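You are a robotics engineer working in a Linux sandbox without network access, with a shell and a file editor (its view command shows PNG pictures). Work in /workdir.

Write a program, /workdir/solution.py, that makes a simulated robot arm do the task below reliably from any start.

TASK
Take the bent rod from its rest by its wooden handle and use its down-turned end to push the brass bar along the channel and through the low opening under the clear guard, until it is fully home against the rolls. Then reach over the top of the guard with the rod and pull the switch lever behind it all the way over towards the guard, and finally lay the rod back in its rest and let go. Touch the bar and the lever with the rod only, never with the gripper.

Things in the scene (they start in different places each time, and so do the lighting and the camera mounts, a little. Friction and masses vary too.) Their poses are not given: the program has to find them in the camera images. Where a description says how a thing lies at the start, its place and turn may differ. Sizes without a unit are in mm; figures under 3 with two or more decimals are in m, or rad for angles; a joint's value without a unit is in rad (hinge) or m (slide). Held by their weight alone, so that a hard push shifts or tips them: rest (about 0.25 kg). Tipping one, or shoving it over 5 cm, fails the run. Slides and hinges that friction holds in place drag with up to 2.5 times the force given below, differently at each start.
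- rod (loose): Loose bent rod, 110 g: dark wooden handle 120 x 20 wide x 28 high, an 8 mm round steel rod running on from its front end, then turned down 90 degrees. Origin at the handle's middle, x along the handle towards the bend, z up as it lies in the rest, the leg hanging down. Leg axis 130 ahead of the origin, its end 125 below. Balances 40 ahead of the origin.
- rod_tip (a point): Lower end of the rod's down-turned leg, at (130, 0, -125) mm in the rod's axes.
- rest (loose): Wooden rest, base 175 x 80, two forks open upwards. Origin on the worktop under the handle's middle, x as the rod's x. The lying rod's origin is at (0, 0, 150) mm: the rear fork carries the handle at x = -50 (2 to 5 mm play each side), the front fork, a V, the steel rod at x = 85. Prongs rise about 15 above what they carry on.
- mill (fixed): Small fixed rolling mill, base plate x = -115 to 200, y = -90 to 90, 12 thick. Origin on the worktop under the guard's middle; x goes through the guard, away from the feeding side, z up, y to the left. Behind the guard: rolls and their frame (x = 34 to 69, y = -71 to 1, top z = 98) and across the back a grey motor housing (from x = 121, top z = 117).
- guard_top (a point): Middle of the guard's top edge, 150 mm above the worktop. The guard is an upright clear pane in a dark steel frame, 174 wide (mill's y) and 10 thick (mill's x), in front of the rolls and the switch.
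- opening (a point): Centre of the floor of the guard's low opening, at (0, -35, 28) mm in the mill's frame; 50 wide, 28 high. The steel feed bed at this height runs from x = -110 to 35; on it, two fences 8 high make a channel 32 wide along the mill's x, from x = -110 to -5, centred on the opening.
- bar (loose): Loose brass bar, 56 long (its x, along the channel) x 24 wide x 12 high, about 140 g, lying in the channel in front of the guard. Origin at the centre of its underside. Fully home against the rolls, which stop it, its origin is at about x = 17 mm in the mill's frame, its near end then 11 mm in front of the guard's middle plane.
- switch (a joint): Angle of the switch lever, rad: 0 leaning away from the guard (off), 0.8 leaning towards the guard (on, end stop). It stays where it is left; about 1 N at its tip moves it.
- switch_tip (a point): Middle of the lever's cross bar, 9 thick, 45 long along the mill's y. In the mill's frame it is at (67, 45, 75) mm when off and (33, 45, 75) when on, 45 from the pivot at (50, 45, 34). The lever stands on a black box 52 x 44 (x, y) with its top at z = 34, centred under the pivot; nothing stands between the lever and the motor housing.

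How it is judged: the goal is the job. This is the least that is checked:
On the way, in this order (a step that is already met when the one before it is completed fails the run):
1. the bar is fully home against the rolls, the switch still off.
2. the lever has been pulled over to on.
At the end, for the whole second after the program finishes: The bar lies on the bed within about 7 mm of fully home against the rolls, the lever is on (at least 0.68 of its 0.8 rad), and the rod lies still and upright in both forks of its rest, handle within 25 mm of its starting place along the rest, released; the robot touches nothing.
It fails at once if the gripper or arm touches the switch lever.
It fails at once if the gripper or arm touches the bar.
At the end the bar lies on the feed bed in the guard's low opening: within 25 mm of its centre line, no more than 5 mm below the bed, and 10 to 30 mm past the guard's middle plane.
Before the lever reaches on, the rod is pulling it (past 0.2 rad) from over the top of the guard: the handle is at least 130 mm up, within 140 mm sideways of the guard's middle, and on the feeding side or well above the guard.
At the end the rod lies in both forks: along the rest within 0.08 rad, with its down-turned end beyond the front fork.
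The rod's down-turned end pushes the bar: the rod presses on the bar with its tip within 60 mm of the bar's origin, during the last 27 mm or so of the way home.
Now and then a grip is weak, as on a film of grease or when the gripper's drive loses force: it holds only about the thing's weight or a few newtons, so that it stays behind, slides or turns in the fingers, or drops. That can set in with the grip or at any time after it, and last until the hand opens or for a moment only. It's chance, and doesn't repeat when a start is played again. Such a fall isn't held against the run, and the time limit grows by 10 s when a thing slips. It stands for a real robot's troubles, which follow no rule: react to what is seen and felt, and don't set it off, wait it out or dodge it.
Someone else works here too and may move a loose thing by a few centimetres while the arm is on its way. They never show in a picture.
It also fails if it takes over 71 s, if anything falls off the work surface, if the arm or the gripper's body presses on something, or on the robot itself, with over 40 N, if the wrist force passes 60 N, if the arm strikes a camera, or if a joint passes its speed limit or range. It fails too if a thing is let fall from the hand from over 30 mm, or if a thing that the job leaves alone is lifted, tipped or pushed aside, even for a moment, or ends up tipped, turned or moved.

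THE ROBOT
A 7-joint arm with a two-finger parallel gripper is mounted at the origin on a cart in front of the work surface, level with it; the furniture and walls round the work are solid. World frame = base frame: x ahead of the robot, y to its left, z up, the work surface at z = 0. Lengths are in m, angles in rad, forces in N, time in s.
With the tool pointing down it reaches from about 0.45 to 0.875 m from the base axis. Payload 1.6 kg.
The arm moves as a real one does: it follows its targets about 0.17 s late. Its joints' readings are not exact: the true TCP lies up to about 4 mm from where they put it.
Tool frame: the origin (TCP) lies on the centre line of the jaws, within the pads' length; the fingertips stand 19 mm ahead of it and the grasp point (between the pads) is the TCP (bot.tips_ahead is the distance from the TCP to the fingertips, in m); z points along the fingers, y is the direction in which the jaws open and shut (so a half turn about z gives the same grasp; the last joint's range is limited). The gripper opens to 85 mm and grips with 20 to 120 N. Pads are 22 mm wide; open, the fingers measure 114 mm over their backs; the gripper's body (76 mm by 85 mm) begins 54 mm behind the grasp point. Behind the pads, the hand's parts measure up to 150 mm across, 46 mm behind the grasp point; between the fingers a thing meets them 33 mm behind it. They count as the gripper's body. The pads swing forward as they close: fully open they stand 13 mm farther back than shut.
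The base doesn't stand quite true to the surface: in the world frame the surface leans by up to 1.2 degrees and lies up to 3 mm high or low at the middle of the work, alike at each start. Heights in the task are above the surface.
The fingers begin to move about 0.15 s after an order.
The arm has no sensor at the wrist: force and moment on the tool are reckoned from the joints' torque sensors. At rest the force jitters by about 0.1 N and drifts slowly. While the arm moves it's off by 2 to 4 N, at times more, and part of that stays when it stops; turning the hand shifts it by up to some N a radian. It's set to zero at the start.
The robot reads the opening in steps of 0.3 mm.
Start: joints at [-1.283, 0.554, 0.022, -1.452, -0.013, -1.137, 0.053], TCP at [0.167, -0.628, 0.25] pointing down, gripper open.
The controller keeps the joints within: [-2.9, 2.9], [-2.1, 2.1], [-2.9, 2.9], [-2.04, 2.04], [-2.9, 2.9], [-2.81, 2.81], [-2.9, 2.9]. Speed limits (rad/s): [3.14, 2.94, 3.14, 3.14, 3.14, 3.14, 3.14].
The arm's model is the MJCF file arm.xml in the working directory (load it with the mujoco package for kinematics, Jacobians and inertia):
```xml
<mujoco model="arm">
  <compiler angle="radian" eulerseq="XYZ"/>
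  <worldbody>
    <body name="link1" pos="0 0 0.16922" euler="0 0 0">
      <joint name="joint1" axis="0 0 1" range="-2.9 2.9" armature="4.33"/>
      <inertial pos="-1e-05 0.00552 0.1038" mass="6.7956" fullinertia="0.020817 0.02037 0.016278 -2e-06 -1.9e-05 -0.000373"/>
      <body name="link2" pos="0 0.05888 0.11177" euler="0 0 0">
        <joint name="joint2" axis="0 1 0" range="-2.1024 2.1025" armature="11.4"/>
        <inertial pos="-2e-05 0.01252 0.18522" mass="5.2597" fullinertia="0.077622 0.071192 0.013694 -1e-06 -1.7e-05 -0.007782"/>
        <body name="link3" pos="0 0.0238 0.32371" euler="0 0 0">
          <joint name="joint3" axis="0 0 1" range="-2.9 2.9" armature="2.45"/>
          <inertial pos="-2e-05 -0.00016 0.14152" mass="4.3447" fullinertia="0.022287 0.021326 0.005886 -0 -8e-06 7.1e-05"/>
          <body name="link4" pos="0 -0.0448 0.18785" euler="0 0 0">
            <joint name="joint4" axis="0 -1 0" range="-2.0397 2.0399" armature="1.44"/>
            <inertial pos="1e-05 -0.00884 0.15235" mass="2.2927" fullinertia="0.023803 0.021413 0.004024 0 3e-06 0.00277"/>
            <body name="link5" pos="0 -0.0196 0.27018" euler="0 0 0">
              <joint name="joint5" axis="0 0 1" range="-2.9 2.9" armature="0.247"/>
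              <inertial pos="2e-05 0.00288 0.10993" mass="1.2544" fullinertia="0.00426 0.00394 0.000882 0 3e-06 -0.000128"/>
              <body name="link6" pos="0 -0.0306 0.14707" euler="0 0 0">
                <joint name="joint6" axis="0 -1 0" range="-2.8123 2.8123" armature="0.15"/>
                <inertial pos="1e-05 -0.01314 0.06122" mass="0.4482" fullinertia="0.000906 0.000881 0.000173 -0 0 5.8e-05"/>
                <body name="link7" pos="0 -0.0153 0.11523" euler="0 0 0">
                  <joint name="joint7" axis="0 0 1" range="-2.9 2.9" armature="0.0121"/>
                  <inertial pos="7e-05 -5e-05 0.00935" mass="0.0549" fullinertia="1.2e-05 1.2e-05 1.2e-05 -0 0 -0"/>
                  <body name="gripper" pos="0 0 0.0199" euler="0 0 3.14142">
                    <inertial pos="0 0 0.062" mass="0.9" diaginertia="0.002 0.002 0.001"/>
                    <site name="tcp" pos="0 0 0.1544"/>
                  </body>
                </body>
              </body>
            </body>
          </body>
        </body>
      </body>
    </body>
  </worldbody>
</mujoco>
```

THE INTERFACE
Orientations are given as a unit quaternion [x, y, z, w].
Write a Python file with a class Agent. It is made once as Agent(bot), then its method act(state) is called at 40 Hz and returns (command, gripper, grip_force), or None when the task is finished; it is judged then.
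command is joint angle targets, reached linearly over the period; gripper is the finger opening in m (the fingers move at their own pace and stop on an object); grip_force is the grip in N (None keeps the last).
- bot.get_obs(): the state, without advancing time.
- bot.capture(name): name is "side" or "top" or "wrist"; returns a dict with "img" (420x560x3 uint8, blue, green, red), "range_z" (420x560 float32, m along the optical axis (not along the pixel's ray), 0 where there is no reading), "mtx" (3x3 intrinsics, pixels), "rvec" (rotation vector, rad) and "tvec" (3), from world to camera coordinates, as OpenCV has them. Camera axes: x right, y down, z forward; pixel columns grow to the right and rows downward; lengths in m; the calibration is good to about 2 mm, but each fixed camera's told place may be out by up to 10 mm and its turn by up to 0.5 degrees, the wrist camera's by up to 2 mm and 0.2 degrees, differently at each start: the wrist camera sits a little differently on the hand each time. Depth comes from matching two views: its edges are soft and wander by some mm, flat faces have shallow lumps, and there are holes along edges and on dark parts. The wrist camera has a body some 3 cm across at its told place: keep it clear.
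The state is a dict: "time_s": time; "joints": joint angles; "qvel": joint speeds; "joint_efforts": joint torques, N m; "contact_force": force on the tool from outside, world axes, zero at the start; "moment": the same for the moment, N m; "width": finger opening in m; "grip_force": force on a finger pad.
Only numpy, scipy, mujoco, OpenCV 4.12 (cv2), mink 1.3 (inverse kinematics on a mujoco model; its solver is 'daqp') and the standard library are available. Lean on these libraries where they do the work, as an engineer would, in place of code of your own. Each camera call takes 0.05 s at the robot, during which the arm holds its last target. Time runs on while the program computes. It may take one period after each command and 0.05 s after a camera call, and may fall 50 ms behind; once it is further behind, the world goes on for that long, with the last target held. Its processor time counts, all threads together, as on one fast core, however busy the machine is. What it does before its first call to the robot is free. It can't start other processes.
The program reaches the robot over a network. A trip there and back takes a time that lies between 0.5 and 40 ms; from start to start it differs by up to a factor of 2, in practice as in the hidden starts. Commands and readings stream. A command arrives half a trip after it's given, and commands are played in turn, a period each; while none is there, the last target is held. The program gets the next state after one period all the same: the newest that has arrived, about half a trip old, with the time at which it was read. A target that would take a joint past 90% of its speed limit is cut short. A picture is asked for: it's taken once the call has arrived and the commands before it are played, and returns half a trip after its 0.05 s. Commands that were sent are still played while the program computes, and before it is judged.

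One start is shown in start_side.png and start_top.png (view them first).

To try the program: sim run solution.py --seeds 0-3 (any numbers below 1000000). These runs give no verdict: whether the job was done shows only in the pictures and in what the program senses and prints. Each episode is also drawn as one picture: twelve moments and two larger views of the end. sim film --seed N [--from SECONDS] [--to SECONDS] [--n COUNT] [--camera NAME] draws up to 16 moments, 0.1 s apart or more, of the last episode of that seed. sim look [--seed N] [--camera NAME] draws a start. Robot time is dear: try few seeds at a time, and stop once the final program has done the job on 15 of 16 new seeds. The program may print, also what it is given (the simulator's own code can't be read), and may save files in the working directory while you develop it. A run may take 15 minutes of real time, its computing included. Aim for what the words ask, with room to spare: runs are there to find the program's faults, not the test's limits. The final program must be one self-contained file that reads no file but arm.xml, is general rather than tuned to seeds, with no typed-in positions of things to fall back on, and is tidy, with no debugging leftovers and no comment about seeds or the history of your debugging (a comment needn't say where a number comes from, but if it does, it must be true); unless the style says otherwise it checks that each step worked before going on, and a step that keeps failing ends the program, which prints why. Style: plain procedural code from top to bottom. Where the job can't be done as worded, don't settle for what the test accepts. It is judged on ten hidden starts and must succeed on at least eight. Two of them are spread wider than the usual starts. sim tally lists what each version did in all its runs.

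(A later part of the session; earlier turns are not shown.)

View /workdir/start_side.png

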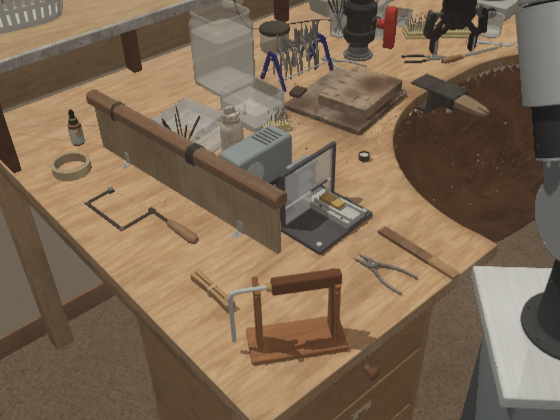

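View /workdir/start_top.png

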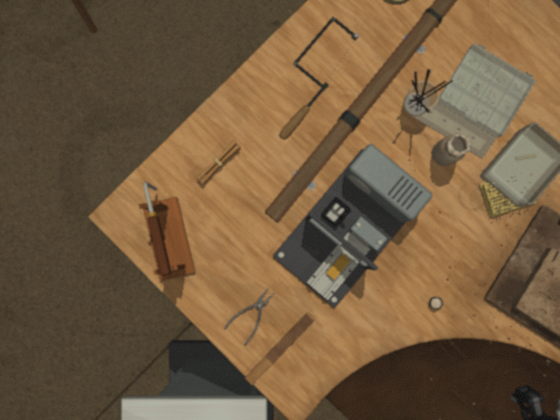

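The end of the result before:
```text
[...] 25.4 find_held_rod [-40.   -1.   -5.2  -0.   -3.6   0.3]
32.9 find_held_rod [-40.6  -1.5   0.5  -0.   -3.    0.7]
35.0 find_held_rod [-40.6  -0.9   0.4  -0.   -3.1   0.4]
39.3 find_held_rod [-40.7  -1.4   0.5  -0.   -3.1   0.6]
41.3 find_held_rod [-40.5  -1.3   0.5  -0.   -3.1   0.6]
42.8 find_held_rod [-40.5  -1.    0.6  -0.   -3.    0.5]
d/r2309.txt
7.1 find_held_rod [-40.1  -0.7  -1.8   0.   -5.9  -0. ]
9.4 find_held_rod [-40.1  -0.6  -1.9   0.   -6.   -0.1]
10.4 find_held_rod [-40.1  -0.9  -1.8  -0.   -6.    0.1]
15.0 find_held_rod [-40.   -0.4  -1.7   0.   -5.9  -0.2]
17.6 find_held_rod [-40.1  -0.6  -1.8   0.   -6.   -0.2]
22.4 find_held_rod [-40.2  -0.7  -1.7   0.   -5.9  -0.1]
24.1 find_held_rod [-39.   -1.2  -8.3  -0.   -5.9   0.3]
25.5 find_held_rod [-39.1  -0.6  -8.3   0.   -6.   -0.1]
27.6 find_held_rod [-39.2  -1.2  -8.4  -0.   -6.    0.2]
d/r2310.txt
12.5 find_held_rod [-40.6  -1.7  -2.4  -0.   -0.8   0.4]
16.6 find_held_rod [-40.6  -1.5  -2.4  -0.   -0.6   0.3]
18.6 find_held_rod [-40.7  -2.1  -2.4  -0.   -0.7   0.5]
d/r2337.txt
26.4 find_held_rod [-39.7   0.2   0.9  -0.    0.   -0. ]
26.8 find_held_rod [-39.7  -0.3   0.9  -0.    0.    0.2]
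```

```bash
cd /workdir; cat solution.py
```

```text
"""Feed the brass bar into the mill with the bent rod, switch the mill on, and lay the rod back.

The top camera says roughly where things are; the wrist camera's depth, fitted to box models,
gives their poses and the pose of the rod in the hand. The end stops are found by touch.
Poses are 4x4 matrices in metres. The steps are generators that yield once per control period.
"""
from types import SimpleNamespace

import cv2
import mink
import mujoco
import numpy as np
from scipy.optimize import least_squares
from scipy.spatial.transform import Rotation

cv2.setNumThreads(1)
MM = 0.001
DT = 1 / 40

# Shapes, as boxes with rounded edges: x from, to, y from, to, z from, to, edge radius.
MILL = MM * np.array([
    [-115, 200, -90, 90, 0, 12, 0],       # base plate
    [-110, 35, -65, -5, 0, 28, 0],        # feed bed
    [-110, -5, -19, -13, 0, 36, 0],       # fences
    [-110, -5, -57, -51, 0, 36, 0],
    [-5, 5, -87, 87, 140, 150, 0],        # guard's frame: top rail and posts
    [-5, 5, -87, -77, 0, 150, 0],
    [-5, 5, 77, 87, 0, 150, 0],
    [35, 68, -71, 1, 0, 94, 0],           # roll frame
    [24, 76, 23, 67, 0, 34, 0],           # switch box
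    [125, 197, -82, 82, 0, 117, 7]])      # motor housing
REST = MM * np.array([
    [-70, 105, -40, 40, 0, 12, 0],        # base
    [-55, -45, -21, 21, 0, 136, 0],       # rear post and prongs
    [-55, -45, 15, 22, 130, 150, 2],
    [-55, -45, -22, -15, 130, 150, 2],
    [80, 90, -19, 19, 0, 146, 0],         # front post and prongs
    [80, 90, 12, 20, 140, 160, 2],
    [80, 90, -20, -12, 140, 160, 2]])
ROD = MM * np.array([
    [-60, 60, -10, 10, -14, 14, 3],       # handle
    [55, 69, -7.5, 7.5, -7.5, 7.5, 4],    # ferrule
    [55, 123, -4, 4, -4, 4, 4],           # shaft, bend, leg
    [119.5, 127.5, -4, 4, -5.5, 2.5, 4],
    [122.5, 130.5, -4, 4, -7.5, 0.5, 4],
    [124.5, 132.5, -4, 4, -10.5, -2.5, 4],
    [126, 134, -4, 4, -125, -7, 4]])
REST_WITH_ROD = np.vstack([REST, ROD + MM * np.array([0, 0, 0, 0, 150, 150, 0])])

ROD_TIP = MM * np.array([130, 0, -125])
ROD_HEIGHT = 150 * MM                     # of the rod's origin, lying in the rest
GRIP_AT = MM * np.array([40, 0, -3])      # on the handle, where the rod balances
LEG_RADIUS = 4 * MM
CARRY_HEIGHT = 195 * MM                   # of the rod's tip

CHANNEL_Y = -35 * MM
BED_Z = 28 * MM
BAR_HOME = -11 * MM                       # the bar's near end
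LEVER_PIVOT = MM * np.array([50, 45, 34])
LEVER_LENGTH = 45 * MM
LEVER_RADIUS = 4.5 * MM
LEVER_TRAVEL = 0.8

OPEN, NARROW = 85 * MM, 60 * MM           # jaw openings: for looking, and down at the rest
GRIP_FORCE, MAX_GRIP_FORCE = 100.0, 120.0
STOP_FORCE = 4.0                          # rise in force that counts as a hard stop
BUMP_FORCE = 14.0
ELBOW_LIMIT = 1.98
HAND_DOWN = np.diag([1.0, -1.0, -1.0, 1.0])  # fingers down, wrist camera towards +x
ATTEMPTS = 4
ON_BENCH, ALL_BUT_ROLL = [0, 1, 5], [0, 1, 2, 4, 5]  # the axes a fit may change


class Trouble(Exception):
    """A step did not work; the job may go on after a recovery."""


class GiveUp(Exception):
    """The job cannot be finished."""


# ---------------------------------------------------------------- geometry

def shift(x=0.0, y=0.0, z=0.0):
    pose = np.eye(4)
    pose[:3, 3] = x, y, z
    return pose


def turn(x=0.0, y=0.0, z=0.0):
    pose = np.eye(4)
    pose[:3, :3] = Rotation.from_rotvec([x, y, z]).as_matrix()
    return pose


def inv(pose):
    return np.linalg.inv(pose)


def to_local(pose, points):
    return (points - pose[:3, 3]) @ pose[:3, :3]


def gap(a, b):
    """Distance and angle between two poses."""
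    between = inv(a) @ b
    return np.linalg.norm(between[:3, 3]), Rotation.from_matrix(between[:3, :3]).magnitude()


def distance_to(shape, points):
    """Signed distance of points, given in a shape's frame, from its surface."""
    centre = (shape[:, 0:6:2] + shape[:, 1:6:2]) / 2
    core = (shape[:, 1:6:2] - shape[:, 0:6:2]) / 2 - shape[:, 6:]
    x, y, z = (np.abs(points[:, k] - centre[:, k, None]) - core[:, k, None] for k in range(3))
    outside = np.sqrt(np.maximum(x, 0) ** 2 + np.maximum(y, 0) ** 2 + np.maximum(z, 0) ** 2)
    inside = np.minimum(np.maximum(np.maximum(x, y), z), 0)
    return (outside + inside - shape[:, 6:]).min(axis=0)


def within(points, low, high):
    return np.all((points > low) & (points < high), axis=1)


def thin(points, count):
    return points[::max(1, len(points) // count)]


# ---------------------------------------------------------------- vision

def point_cloud(picture, max_step):
    """World points of a picture, without those smeared across a jump in depth."""
    depth, lens = picture["range_z"], picture["mtx"]
    kernel = np.ones((3, 3), np.uint8)
    step = cv2.dilate(depth, kernel) - cv2.erode(np.where(depth > 0, depth, np.float32(9)), kernel)
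    row, col = np.nonzero((depth > 0) & (step < max_step))
    z = depth[row, col]
    points = np.column_stack([(col - lens[0, 2]) / lens[0, 0] * z, (row - lens[1, 2]) / lens[1, 1] * z, z])
    return (points - np.ravel(picture["tvec"])) @ cv2.Rodrigues(np.asarray(picture["rvec"], float))[0]


def find_bench(points, guess, bands):
    """Frame whose xy plane is the worktop, fitted to the points in ever narrower bands about it."""
    local = to_local(guess, thin(points, 8000))
    local = local[np.abs(local[:, 2]) < 25 * MM]
    if len(local) < 200:
        return guess
    terms = np.column_stack([local[:, :2], np.ones(len(local))])
    plane = np.array([0, 0, np.percentile(local[:, 2], 25)])
    for band in bands:
        near = np.abs(terms @ plane - local[:, 2]) < band * MM
        plane = np.linalg.lstsq(terms[near], local[near, 2], rcond=None)[0]
    return guess @ shift(z=plane[2]) @ turn(plane[1], -plane[0])


def on_bench(bench, pose):
    """The same place and heading as a pose, but standing on the worktop."""
    local = inv(bench) @ pose
    return bench @ shift(*local[:2, 3]) @ turn(z=np.arctan2(local[1, 0], local[0, 0]))


def search(shape, points, frame, reach, cell, headings):
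    """Where an upright shape best matches the height map within reach of a frame on the worktop."""
    margin = 15 * MM
    half = int((np.hypot(np.abs(shape[:, :2]).max(), np.abs(shape[:, 2:4]).max()) + margin) / cell) + 1
    span = int(reach / cell)
    size = 2 * (span + half) + 1
    local = to_local(frame, points)
    index = np.round(local[:, :2] / cell).astype(int) + span + half
    use = within(index, -1, size) & (local[:, 2] < 0.19)
    height = np.full((size, size), -1, np.float32)
    np.maximum.at(height, tuple(index[use].T), local[use, 2].astype(np.float32))
    seen = np.where(height > -1, np.float32(1), np.float32(0.3))
    height = np.maximum(height, 0)
    x, y = np.mgrid[-half:half + 1, -half:half + 1] * cell
    tops, surround = np.zeros((2,) + x.shape, np.float32)
    for x0, x1, y0, y1, _, top, _ in shape:
        outside = np.maximum(np.maximum(x0 - x, x - x1), np.maximum(y0 - y, y - y1))
        tops = np.maximum(tops, np.float32(top) * (outside < cell / 2))
        surround[outside < margin] = 1
    best_score, best_pose = -1.0, frame
    for heading in headings:
        warp = cv2.getRotationMatrix2D((half, half), np.degrees(heading), 1)
        model, outline = (cv2.warpAffine(a, warp, x.shape) for a in (tops, surround))
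        common, mapped, modelled = (cv2.matchTemplate(a, b, cv2.TM_CCORR) for a, b in
                                    [(height, model), (height ** 2, outline), (seen, model ** 2)])
        score = 2 * common / (mapped + modelled)
        i, j = np.unravel_index(score.argmax(), score.shape)
        if score[i, j] > best_score:
            best_score = score[i, j]
            best_pose = frame @ shift((i - span) * cell, (j - span) * cell) @ turn(z=heading)
    return best_pose, best_score


def on_surface(shape, pose, points, eye, band):
    """Which points lie within a band of a part of the shape's surface that faces the camera."""
    local = to_local(pose, points)
    towards = to_local(pose, eye) - local
    distance = distance_to(shape, local)
    nearer = distance_to(shape, local + MM * towards / np.linalg.norm(towards, axis=1, keepdims=True))
    return (np.abs(distance) < band * MM) & (nearer > distance)


def around(shape, pose, points, margin):
    low, high = shape[:, 0:6:2].min(axis=0), shape[:, 1:6:2].max(axis=0)
    return points[within(to_local(pose, points), low - margin, high + margin)]


def fit(shape, pose, points, eye, free, bands):
    """Refine a pose along its free axes (0-2 shifts, 3-5 turns) so that the points lie on the shape.

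    Returns the pose and the points that do."""
    def moved(values):
        change = np.zeros(6)
        change[free] = values
        return shift(*change[:3] * MM) @ turn(*change[3:] / 100)

    def misfit(values, near):
        return np.append(distance_to(shape, to_local(moved(values), near)) / MM, 0.1 * values)

    points = around(shape, pose, points, 25 * MM)
    sample = thin(points, 8000)
    for band in bands:
        local = to_local(pose, sample)
        near = thin(local[np.abs(distance_to(shape, local)) < band * MM], 1500)
        if len(near) < 30:
            break
        pose = pose @ moved(least_squares(misfit, np.zeros(len(free)), args=(near,), loss="cauchy",
                                          f_scale=band / 4, xtol=1e-2, ftol=1e-4, max_nfev=12).x)
    return pose, to_local(pose, points[on_surface(shape, pose, points, eye, 1.5)])


def find_bar_end(points, mill):
    """The mill's x of the bar's near end: where the middle of the channel steps up from the bed."""
    local = to_local(mill, points)
    local = local[within(local, [-0.108, CHANNEL_Y - 7 * MM, BED_Z - 3 * MM],
                         [-4 * MM, CHANNEL_Y + 7 * MM, BED_Z + 15 * MM])]
    high = local[:, 2] > BED_Z + 6 * MM
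    if high.sum() < 15:
        raise Trouble("the bar is not seen in the channel")
    ends = np.arange(-0.112, -4 * MM, 0.25 * MM)
    on_bar = (local[:, 0] > ends[:, None]) & (local[:, 0] < ends[:, None] + 56 * MM)
    wrong = (on_bar != high).sum(axis=1)
    return np.median(ends[wrong == wrong.min()])


def find_lever_angle(points, mill):
    """The switch's angle, from the half of its cross bar that the rod stays away from."""
    local = to_local(mill, points) - LEVER_PIVOT
    local = local[within(local, MM * np.array([-28, 0, 40]), MM * np.array([28, 22, 53]))]
    if len(local) < 12:
        raise Trouble("the lever is not seen")
    return LEVER_TRAVEL / 2 - np.arcsin(np.median(local[:, 0]) / LEVER_LENGTH)


def steel_seen(on_rod):
    """Whether points found on the rod run all along its shaft and round its bend."""
    along = on_rod[on_rod[:, 2] > -20 * MM, 0]
    return (np.histogram(along, MM * np.arange(72, 133, 10))[0] >= 5).sum() >= 5 and (along > 0.124).sum() >= 4


def best_rod(guesses, points, eye, count):
    """The best supported of the fits that start from the most promising guesses, or None."""
    sample = thin(points, 400)
    promise = [on_surface(ROD, guess, sample, eye, 4).sum() for guess in guesses]
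    fits = [fit(ROD, guesses[i], points, eye, ALL_BUT_ROLL, (6, 4, 3)) for i in np.argsort(promise)[-count:]]
    fits = [(pose, len(on_rod)) for pose, on_rod in fits if steel_seen(on_rod)]
    return max(fits, key=lambda found: found[1])[0] if fits else None


def find_held_rod(view, expected):
    """The rod's pose in the hand, where it can slide and turn in the plane of the pads, or None."""
    points, eye = to_local(view.hand, view.points), to_local(view.hand, view.eye)
    points = points[within(points, [-0.03, -14 * MM, -0.1], [0.19, 14 * MM, 0.17])]
    points = points[(points[:, 0] > 22 * MM) | ((np.abs(points[:, 1]) < 6 * MM) & (points[:, 2] > -0.03))]
    pose, on_rod = fit(ROD, expected, points, eye, ALL_BUT_ROLL, (6, 3))
    if steel_seen(on_rod) and gap(pose @ shift(*ROD_TIP), expected @ shift(*ROD_TIP))[0] < 3 * MM:
        return pose
    guesses = [shift(x, 0, z) @ turn(y=angle) @ expected for x in MM * np.arange(-20, 21, 10)
               for z in MM * np.arange(-15, 31, 5) for angle in np.radians(np.arange(-60, 61, 6))]
    return best_rod(guesses, points, eye, 6)


# ---------------------------------------------------------------- arm

def make_robot(bot):
    """Everything the steps share: the link to the robot, the commands, and what has been found."""
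    model = mujoco.MjModel.from_xml_path("arm.xml")
    posture = mink.PostureTask(model, [0, 0, 0.01, 0, 0.002, 0, 0])
    posture.set_target(np.zeros(7))
    return SimpleNamespace(
        bot=bot, state=None, joints=None, opening=OPEN, grip_trusted=False,
        arm=mink.Configuration(model), posture=posture,
        limits=[mink.ConfigurationLimit(model, min_distance_from_limits=0.02)],
        reach=mink.FrameTask("tcp", "site", position_cost=1.0, orientation_cost=0.5, lm_damping=1e-4),
        camera_mount=None, bench=None, mill=None, rest=None, bar_end=None, held=None)


def hand_pose(r, joints):
    r.arm.update(joints)
    return r.arm.get_transform_frame_to_world("tcp", "site").as_matrix()


def solve(r, hand, joints, rounds):
    r.arm.update(joints)
    r.reach.set_target(mink.SE3.from_matrix(hand))
    for _ in range(rounds):
        r.arm.integrate_inplace(mink.solve_ik(r.arm, [r.reach, r.posture], 1.0, "daqp", 1e-6, limits=r.limits), 1.0)
    return r.arm.q.copy()


def joints_for(r, hand):
    """Joint angles for a pose of the hand, or None if it is out of comfortable reach."""
    seed = r.joints.copy()
    seed[0] = np.arctan2(hand[1, 3], hand[0, 3])
    seed[6] = (seed[0] - np.arctan2(hand[1, 0], hand[0, 0]) + np.pi) % (2 * np.pi) - np.pi
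    joints = solve(r, hand, np.clip(seed, -2.8, 2.8), 10)
    distance, angle = gap(hand_pose(r, joints), hand)
    return joints if distance < 0.5 * MM and angle < 0.005 and abs(joints[3]) < ELBOW_LIMIT else None


def lean_for(r, pivot, hand):
    """The least forward lean about a pivot that brings a hand pose, given in the pivot's frame, within reach."""
    for angle in np.radians(np.arange(0, 31, 3)):
        if joints_for(r, pivot @ turn(y=angle) @ hand) is not None:
            return turn(y=angle)
    raise GiveUp("a pose is out of the arm's reach")


def tick(r):
    """Let one period pass, watching the grip."""
    yield
    if r.held is None:
        return
    if r.state["width"] < 10 * MM:
        r.held, r.grip_trusted = None, False
        raise Trouble("the rod dropped out of the fingers")
    if r.grip_trusted and r.state["grip_force"] < GRIP_FORCE / 2:
        r.grip_trusted = False
        raise Trouble("the grip went weak")


def in_doubt(r):
    """Whether the rod is held in a grip that may not last: it is then squeezed harder and moved gently."""
    return r.held is not None and not r.grip_trusted


def wait(r, seconds):
    for _ in range(round(seconds / DT)):
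        yield from tick(r)


def follow(r, path):
    """Play joint targets, stopping at a bump."""
    usual = r.state["contact_force"]
    for joints in path:
        r.joints = joints
        yield from tick(r)
        change = r.state["contact_force"] - usual
        usual = usual + 0.05 * change
        if np.linalg.norm(change) > BUMP_FORCE:
            r.joints = r.state["joints"].copy()
            raise Trouble("the hand or the rod bumped into something")


def smooth_shares(r, distance, angle, speed):
    """Progress from 0 to 1 at each period of a minimum-jerk move."""
    ramp = np.sqrt(max(3.6 * distance, 1.7 * angle)) * (1.6 if in_doubt(r) else 1.0)
    seconds = max(0.25, ramp, 1.875 * distance / speed, 0.9 * angle)
    u = np.linspace(0, 1, int(seconds / DT) + 2)[1:]
    return u ** 3 * (10 - 15 * u + 6 * u ** 2)


def straight_path(r, start, goal, tool, shares):
    rotation = Rotation.from_matrix(start[:3, :3].T @ goal[:3, :3]).as_rotvec()
    for share in shares:
        pose = shift(*share * (goal - start)[:3, 3]) @ start @ turn(*share * rotation)
        yield solve(r, pose @ inv(tool), r.joints, 2)


def move(r, goal, tool=np.eye(4), speed=0.6):
    """Take a frame fixed in the hand to a goal along a straight line."""
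    start = hand_pose(r, r.joints) @ tool
    yield from follow(r, straight_path(r, start, goal, tool, smooth_shares(r, *gap(start, goal), speed)))


def swing(r, pivot, hand):
    """Travel in joint space to a hand pose given in a pivot's frame, leaning if reach calls for it."""
    goal = pivot @ lean_for(r, pivot, hand) @ hand
    start, travel = r.joints, joints_for(r, goal) - r.joints
    shares = smooth_shares(r, gap(hand_pose(r, start), goal)[0], np.abs(travel).max(), 0.7)
    yield from follow(r, (start + share * travel for share in shares))


def press(r, goal, tool, direction):
    """Creep towards a goal, stopping early if something pushes back against the given direction."""
    forces = []
    for _ in range(10):
        yield from tick(r)
        forces.append(r.state["contact_force"] @ direction)
    before = np.mean(forces[-4:])
    start = hand_pose(r, r.joints) @ tool
    shares = np.linspace(0, 1, int(gap(start, goal)[0] / (6 * MM * DT)) + 2)[1:]
    for joints in straight_path(r, start, goal, tool, np.r_[shares, np.ones(8)]):
        r.joints = joints
        yield from tick(r)
        forces.append(r.state["contact_force"] @ direction)
        if before - np.mean(forces[-2:]) > STOP_FORCE:
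            r.joints = r.state["joints"].copy()
            return


def camera_pose(picture):
    return inv(shift(*np.ravel(picture["tvec"])) @ turn(*np.ravel(picture["rvec"])))


def wrist_view(r, picture):
    """A wrist picture as points, with the hand's pose when it was taken.

    The scene leaves out the hand and what it holds; the things are the scene without the worktop."""
    points = point_cloud(picture, 15 * MM)
    camera = camera_pose(picture)
    hand = camera @ inv(r.camera_mount)
    r.bench = find_bench(points, r.bench, (5, 3, 2, 1.5))
    local = to_local(hand, points)
    own = within(local, [-0.025, -0.09, -0.2], [0.025, 0.09, 0.022]) & (np.abs(local[:, 1]) > 12 * MM)
    if r.held is not None:
        near = np.flatnonzero(np.abs(local[:, 1]) < 20 * MM)
        own[near] |= distance_to(ROD, to_local(r.held, local[near])) < 5 * MM
    scene = points[~own]
    return SimpleNamespace(hand=hand, eye=camera[:3, 3], points=points, scene=scene,
                           things=scene[to_local(r.bench, scene)[:, 2] > 4 * MM])


def look(r):
    yield from wait(r, 0.25)
    return wrist_view(r, r.bot.capture("wrist"))


# ---------------------------------------------------------------- the job

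def tip_tool(r):
    return r.held @ shift(*ROD_TIP)


def move_tip(r, goal, speed=0.6):
    yield from move(r, goal, tip_tool(r), speed)


def rise(r):
    """Go straight up until the rod's tip is at carrying height, or the empty hand well above that."""
    hand = hand_pose(r, r.joints)
    lowest = hand @ (shift(z=60 * MM) if r.held is None else tip_tool(r))
    short = CARRY_HEIGHT - to_local(r.bench, lowest[:3, 3])[2]
    if short > 5 * MM:
        yield from move(r, shift(*short * r.bench[:3, 2]) @ hand)


def measure_grip(r, view):
    """Measure the rod in the hand anew; returns how far its tip has moved there."""
    before, held = tip_tool(r), find_held_rod(view, r.held)
    if held is None:
        raise Trouble("the rod is not seen in the hand")
    r.held = held
    return gap(before, tip_tool(r))[0]


def check_grip(r, view):
    slip = measure_grip(r, view)
    if slip > 6 * MM:
        r.grip_trusted = False
        raise Trouble(f"the rod slipped in the fingers, by {slip / MM:.0f} mm at its tip")


def measure_mill(r, view):
    pane = within(to_local(r.mill, view.things), MM * np.array([-12, -75, 44]), MM * np.array([12, 75, 138]))
    mill, on_mill = fit(MILL, on_bench(r.bench, r.mill), view.things[~pane], view.eye, ON_BENCH, (10, 5, 3))
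    if len(on_mill) < 5000:
        raise Trouble("the mill is not seen where it was expected")
    r.mill = mill


def measure_rest(r, view, shape, either_way=False):
    """Find the rest anew near where it last was, as someone may have moved it."""
    headings = np.radians(np.arange(-24, 25, 6))
    if either_way:
        headings = np.r_[headings, headings + np.pi]
    last = on_bench(r.bench, r.rest)
    guesses = [last, search(shape, view.scene, last, 80 * MM, 4 * MM, headings)[0]]
    fits = [fit(shape, guess, view.things, view.eye, ON_BENCH, (10, 5, 3)) for guess in guesses]
    # The base and the upper parts must both be seen: either alone resembles other things.
    matches = [np.sqrt((on[:, 2] < 20 * MM).sum() * (on[:, 2] > 20 * MM).sum()) for _, on in fits]
    if max(matches) < 600:
        raise Trouble("the rest is not seen where it was expected")
    r.rest = fits[np.argmax(matches)][0]


def measure_lying_rod(r, view, either_way=False):
    measure_rest(r, view, REST_WITH_ROD, either_way)
    guesses = [r.rest @ shift(x, 0, ROD_HEIGHT) for x in MM * np.arange(-30, 31, 6)]
    rod = best_rod(guesses, around(ROD, guesses[5], view.things, 30 * MM), view.eye, 2)
    if rod is None:
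        raise Trouble("the rod is not seen in its rest")
    return rod


def survey(r):
    """Find the mill and the rest from above, then look closely at the mill."""
    r.joints = r.state["joints"].copy()
    r.camera_mount = inv(hand_pose(r, r.joints)) @ camera_pose(r.bot.capture("wrist"))
    points = point_cloud(r.bot.capture("top"), 50 * MM)
    r.bench = find_bench(points, np.eye(4), (15, 10, 7, 5, 4, 3))
    workspace, all_round = r.bench @ shift(0.45), np.radians(np.arange(0, 360, 10))
    r.mill, mill_score = search(MILL, points, workspace, 0.6, 8 * MM, all_round)
    r.rest, rest_score = search(REST_WITH_ROD, points, workspace, 0.6, 8 * MM, all_round)
    if min(mill_score, rest_score) < 0.6:
        raise GiveUp("the top camera does not show the mill and the rod in its rest")
    # From above the rest's two ends look alike: face it outwards until the wrist camera has seen it.
    if r.rest[:2, 0] @ r.rest[:2, 3] < 0:
        r.rest = r.rest @ shift(REST[0, 0] + REST[0, 1]) @ turn(z=np.pi)
    yield from swing(r, r.mill @ shift(-0.05, 0, 0.29), HAND_DOWN)
    view = yield from look(r)
    r.mill, _ = search(MILL, view.scene, on_bench(r.bench, r.mill), 40 * MM, 5 * MM,
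                       np.radians(np.arange(-12, 13, 4)))
    measure_mill(r, view)
    r.bar_end = find_bar_end(view.things, r.mill)


def look_into_rest(r):
    """Take the empty hand over the rest; returns the rod's pose and the view."""
    yield from rise(r)
    r.opening = OPEN
    yield from swing(r, r.rest @ shift(0.02, 0, 0.26), HAND_DOWN)
    view = yield from look(r)
    return measure_lying_rod(r, view, either_way=True), view


def take_rod(r):
    rod, _ = yield from look_into_rest(r)
    grasp = shift(*GRIP_AT) @ lean_for(r, rod @ shift(*GRIP_AT), HAND_DOWN) @ HAND_DOWN
    r.opening = NARROW
    for height in (50 * MM, 0):
        for _ in range(ATTEMPTS):
            yield from move(r, rod @ shift(z=height) @ grasp, speed=0.2)
            before, rod = rod, measure_lying_rod(r, (yield from look(r)))
            if gap(before, rod)[0] < (8 if height else 2) * MM:
                break
        else:
            raise Trouble("the rod does not stay in one place")
    r.opening = 0.0
    yield from wait(r, 0.7)
    if not 16 * MM < r.state["width"] < 23 * MM or r.state["grip_force"] < GRIP_FORCE / 2:
        yield from let_go(r)
        raise Trouble("the fingers did not close firmly on the handle")
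    r.held, r.grip_trusted = inv(grasp), True
    yield from move(r, rod @ shift(z=20 * MM) @ grasp, speed=0.08)
    check_grip(r, (yield from look(r)))


def push_bar(r):
    """Push with the leg upright and the handle swung to the side, which keeps the hand within reach."""
    def at(x, z):
        return r.mill @ shift(x, CHANNEL_Y, z)

    push_z, home_x = BED_Z + 4 * MM, BAR_HOME - LEG_RADIUS
    for side_angle in np.radians([55, 65, 75]):
        aside = turn(y=-0.025) @ turn(z=side_angle)  # tip first, to keep the bend off the guard
        if joints_for(r, at(home_x - 8 * MM, push_z) @ aside @ inv(tip_tool(r))) is not None:
            break

    def reachable(x, z):
        return at(x, z) @ lean_for(r, at(x, push_z), aside @ inv(tip_tool(r))) @ aside

    yield from rise(r)
    above = reachable(min(r.bar_end - 14 * MM, -60 * MM), CARRY_HEIGHT)
    yield from swing(r, above, inv(tip_tool(r)))
    check_grip(r, (yield from look(r)))
    for _ in range(3):
        yield from move_tip(r, reachable(min(r.bar_end - 14 * MM, -45 * MM), BED_Z + 30 * MM))
        view = yield from look(r)
        check_grip(r, view)
        measure_mill(r, view)
        r.bar_end = find_bar_end(view.things, r.mill)
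        start_x = r.bar_end - 14 * MM
        yield from move_tip(r, reachable(start_x, BED_Z + 22 * MM))
        yield from move_tip(r, reachable(start_x, push_z), speed=0.08)
        yield from move_tip(r, at(home_x - 5 * MM, push_z) @ aside, speed=0.08)
        yield from press(r, at(home_x + 5 * MM, push_z) @ aside, tip_tool(r), r.mill[:3, 0])
        yield from move_tip(r, reachable(home_x - 35 * MM, push_z + 10 * MM))
        view = yield from look(r)
        check_grip(r, view)
        measure_mill(r, view)
        r.bar_end = find_bar_end(view.things, r.mill)
        if r.bar_end > BAR_HOME - 2 * MM:
            return
    raise Trouble("the bar does not go home")


def pull_lever(r):
    """Hook the leg behind the cross bar, beside the lever's stem, and draw it towards the guard."""
    def at(x, z):
        return r.mill @ shift(x, LEVER_PIVOT[1] - 10 * MM, z)

    behind_x, pull_z = 95 * MM, 62 * MM
    on_x = LEVER_PIVOT[0] - LEVER_LENGTH * np.sin(LEVER_TRAVEL / 2) + LEVER_RADIUS + LEG_RADIUS
    for side_angle in np.radians([0, 15, 30, 45]):
        aside = turn(z=side_angle)
        if joints_for(r, at(on_x - 5 * MM, pull_z) @ aside @ inv(tip_tool(r))) is not None:
            break
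    yield from rise(r)
    yield from swing(r, at(behind_x, CARRY_HEIGHT), aside @ inv(tip_tool(r)))
    for _ in range(3):
        view = yield from look(r)
        check_grip(r, view)
        measure_mill(r, view)
        yield from move_tip(r, at(behind_x, pull_z) @ aside, speed=0.25)
        yield from move_tip(r, at(on_x + 5 * MM, pull_z) @ aside, speed=0.08)
        yield from press(r, at(on_x - 5 * MM, pull_z) @ aside, tip_tool(r), -r.mill[:3, 0])
        yield from move_tip(r, at(on_x + 25 * MM, pull_z + 10 * MM) @ aside)
        view = yield from look(r)
        check_grip(r, view)
        if find_lever_angle(view.things, r.mill) > LEVER_TRAVEL - 0.05:
            return
        yield from move_tip(r, at(behind_x, pull_z + 40 * MM) @ aside)
    raise Trouble("the lever does not go over")


def let_go(r):
    r.held, r.grip_trusted, r.opening = None, False, NARROW
    yield from wait(r, 0.6)


def lay_back(r):
    """Carry the rod to the rest, wherever that now stands, and lower it until the forks carry it."""
    def off_seat():
        rod = to_local(r.rest, (hand_pose(r, r.joints) @ r.held)[:3, 3])
        return np.hypot(rod[0], rod[1]), rod[2] - ROD_HEIGHT

    def observe():
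        view = yield from look(r)
        slip, before = measure_grip(r, view), r.rest
        measure_rest(r, view, REST)
        return max(slip, gap(before, r.rest)[0])

    def over_seat(height):
        return r.rest @ shift(z=ROD_HEIGHT + height)

    if in_doubt(r):
        measure_grip(r, (yield from look(r)))
    if off_seat()[0] > 20 * MM:
        carry = CARRY_HEIGHT - ROD_TIP[2] - ROD_HEIGHT
        yield from rise(r)
        yield from swing(r, over_seat(carry) @ shift(-0.03, -0.02), inv(r.held))
        yield from observe()
        yield from move(r, over_seat(carry - 20 * MM), r.held)
    for _ in range(ATTEMPTS):
        if off_seat()[1] > 15 * MM:
            yield from move(r, over_seat(min(off_seat()[1], 35 * MM)), r.held, speed=0.3)
        if (yield from observe()) < 4 * MM:
            break
    yield from move(r, over_seat(3 * MM), r.held, speed=0.08)
    yield from press(r, over_seat(-2 * MM), r.held, -r.rest[:3, 2])
    yield from let_go(r)


def rod_lies_right(r):
    rod, view = yield from look_into_rest(r)
    seat = fit(REST, r.rest, view.things, view.eye, ON_BENCH, (6, 3))[0] @ shift(z=ROD_HEIGHT)
    return np.all(np.abs(to_local(seat, rod[:3, 3])) < MM * np.array([10, 6, 3])) and gap(seat, rod)[1] < 0.06


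def job(r):
    """After any trouble the rod goes back into its rest and is gripped afresh for the steps still to do."""
    steps = [push_bar, pull_lever]
    try:
        yield from survey(r)
        for _ in range(2 * ATTEMPTS):
            try:
                if r.held is not None:
                    yield from lay_back(r)
                if not steps and (yield from rod_lies_right(r)):
                    print("Done: the bar is home, the lever is on and the rod lies in its rest.")
                    return
                yield from take_rod(r)
                while steps:
                    yield from steps[0](r)
                    steps.pop(0)
            except Trouble as trouble:
                print(f"At {r.state['time_s']:.1f} s: {trouble}.")
        raise GiveUp("the steps keep failing")
    except (Trouble, GiveUp) as reason:
        print(f"Stopping: {reason}.")


class Agent:
    def __init__(self, bot):
        self.robot = make_robot(bot)
        self.job = job(self.robot)

    def act(self, state):
        self.robot.state = state
        try:
            next(self.job)
        except StopIteration:
            return None
        return self.robot.joints, self.robot.opening, MAX_GRIP_FORCE if in_doubt(self.robot) else GRIP_FORCE
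```

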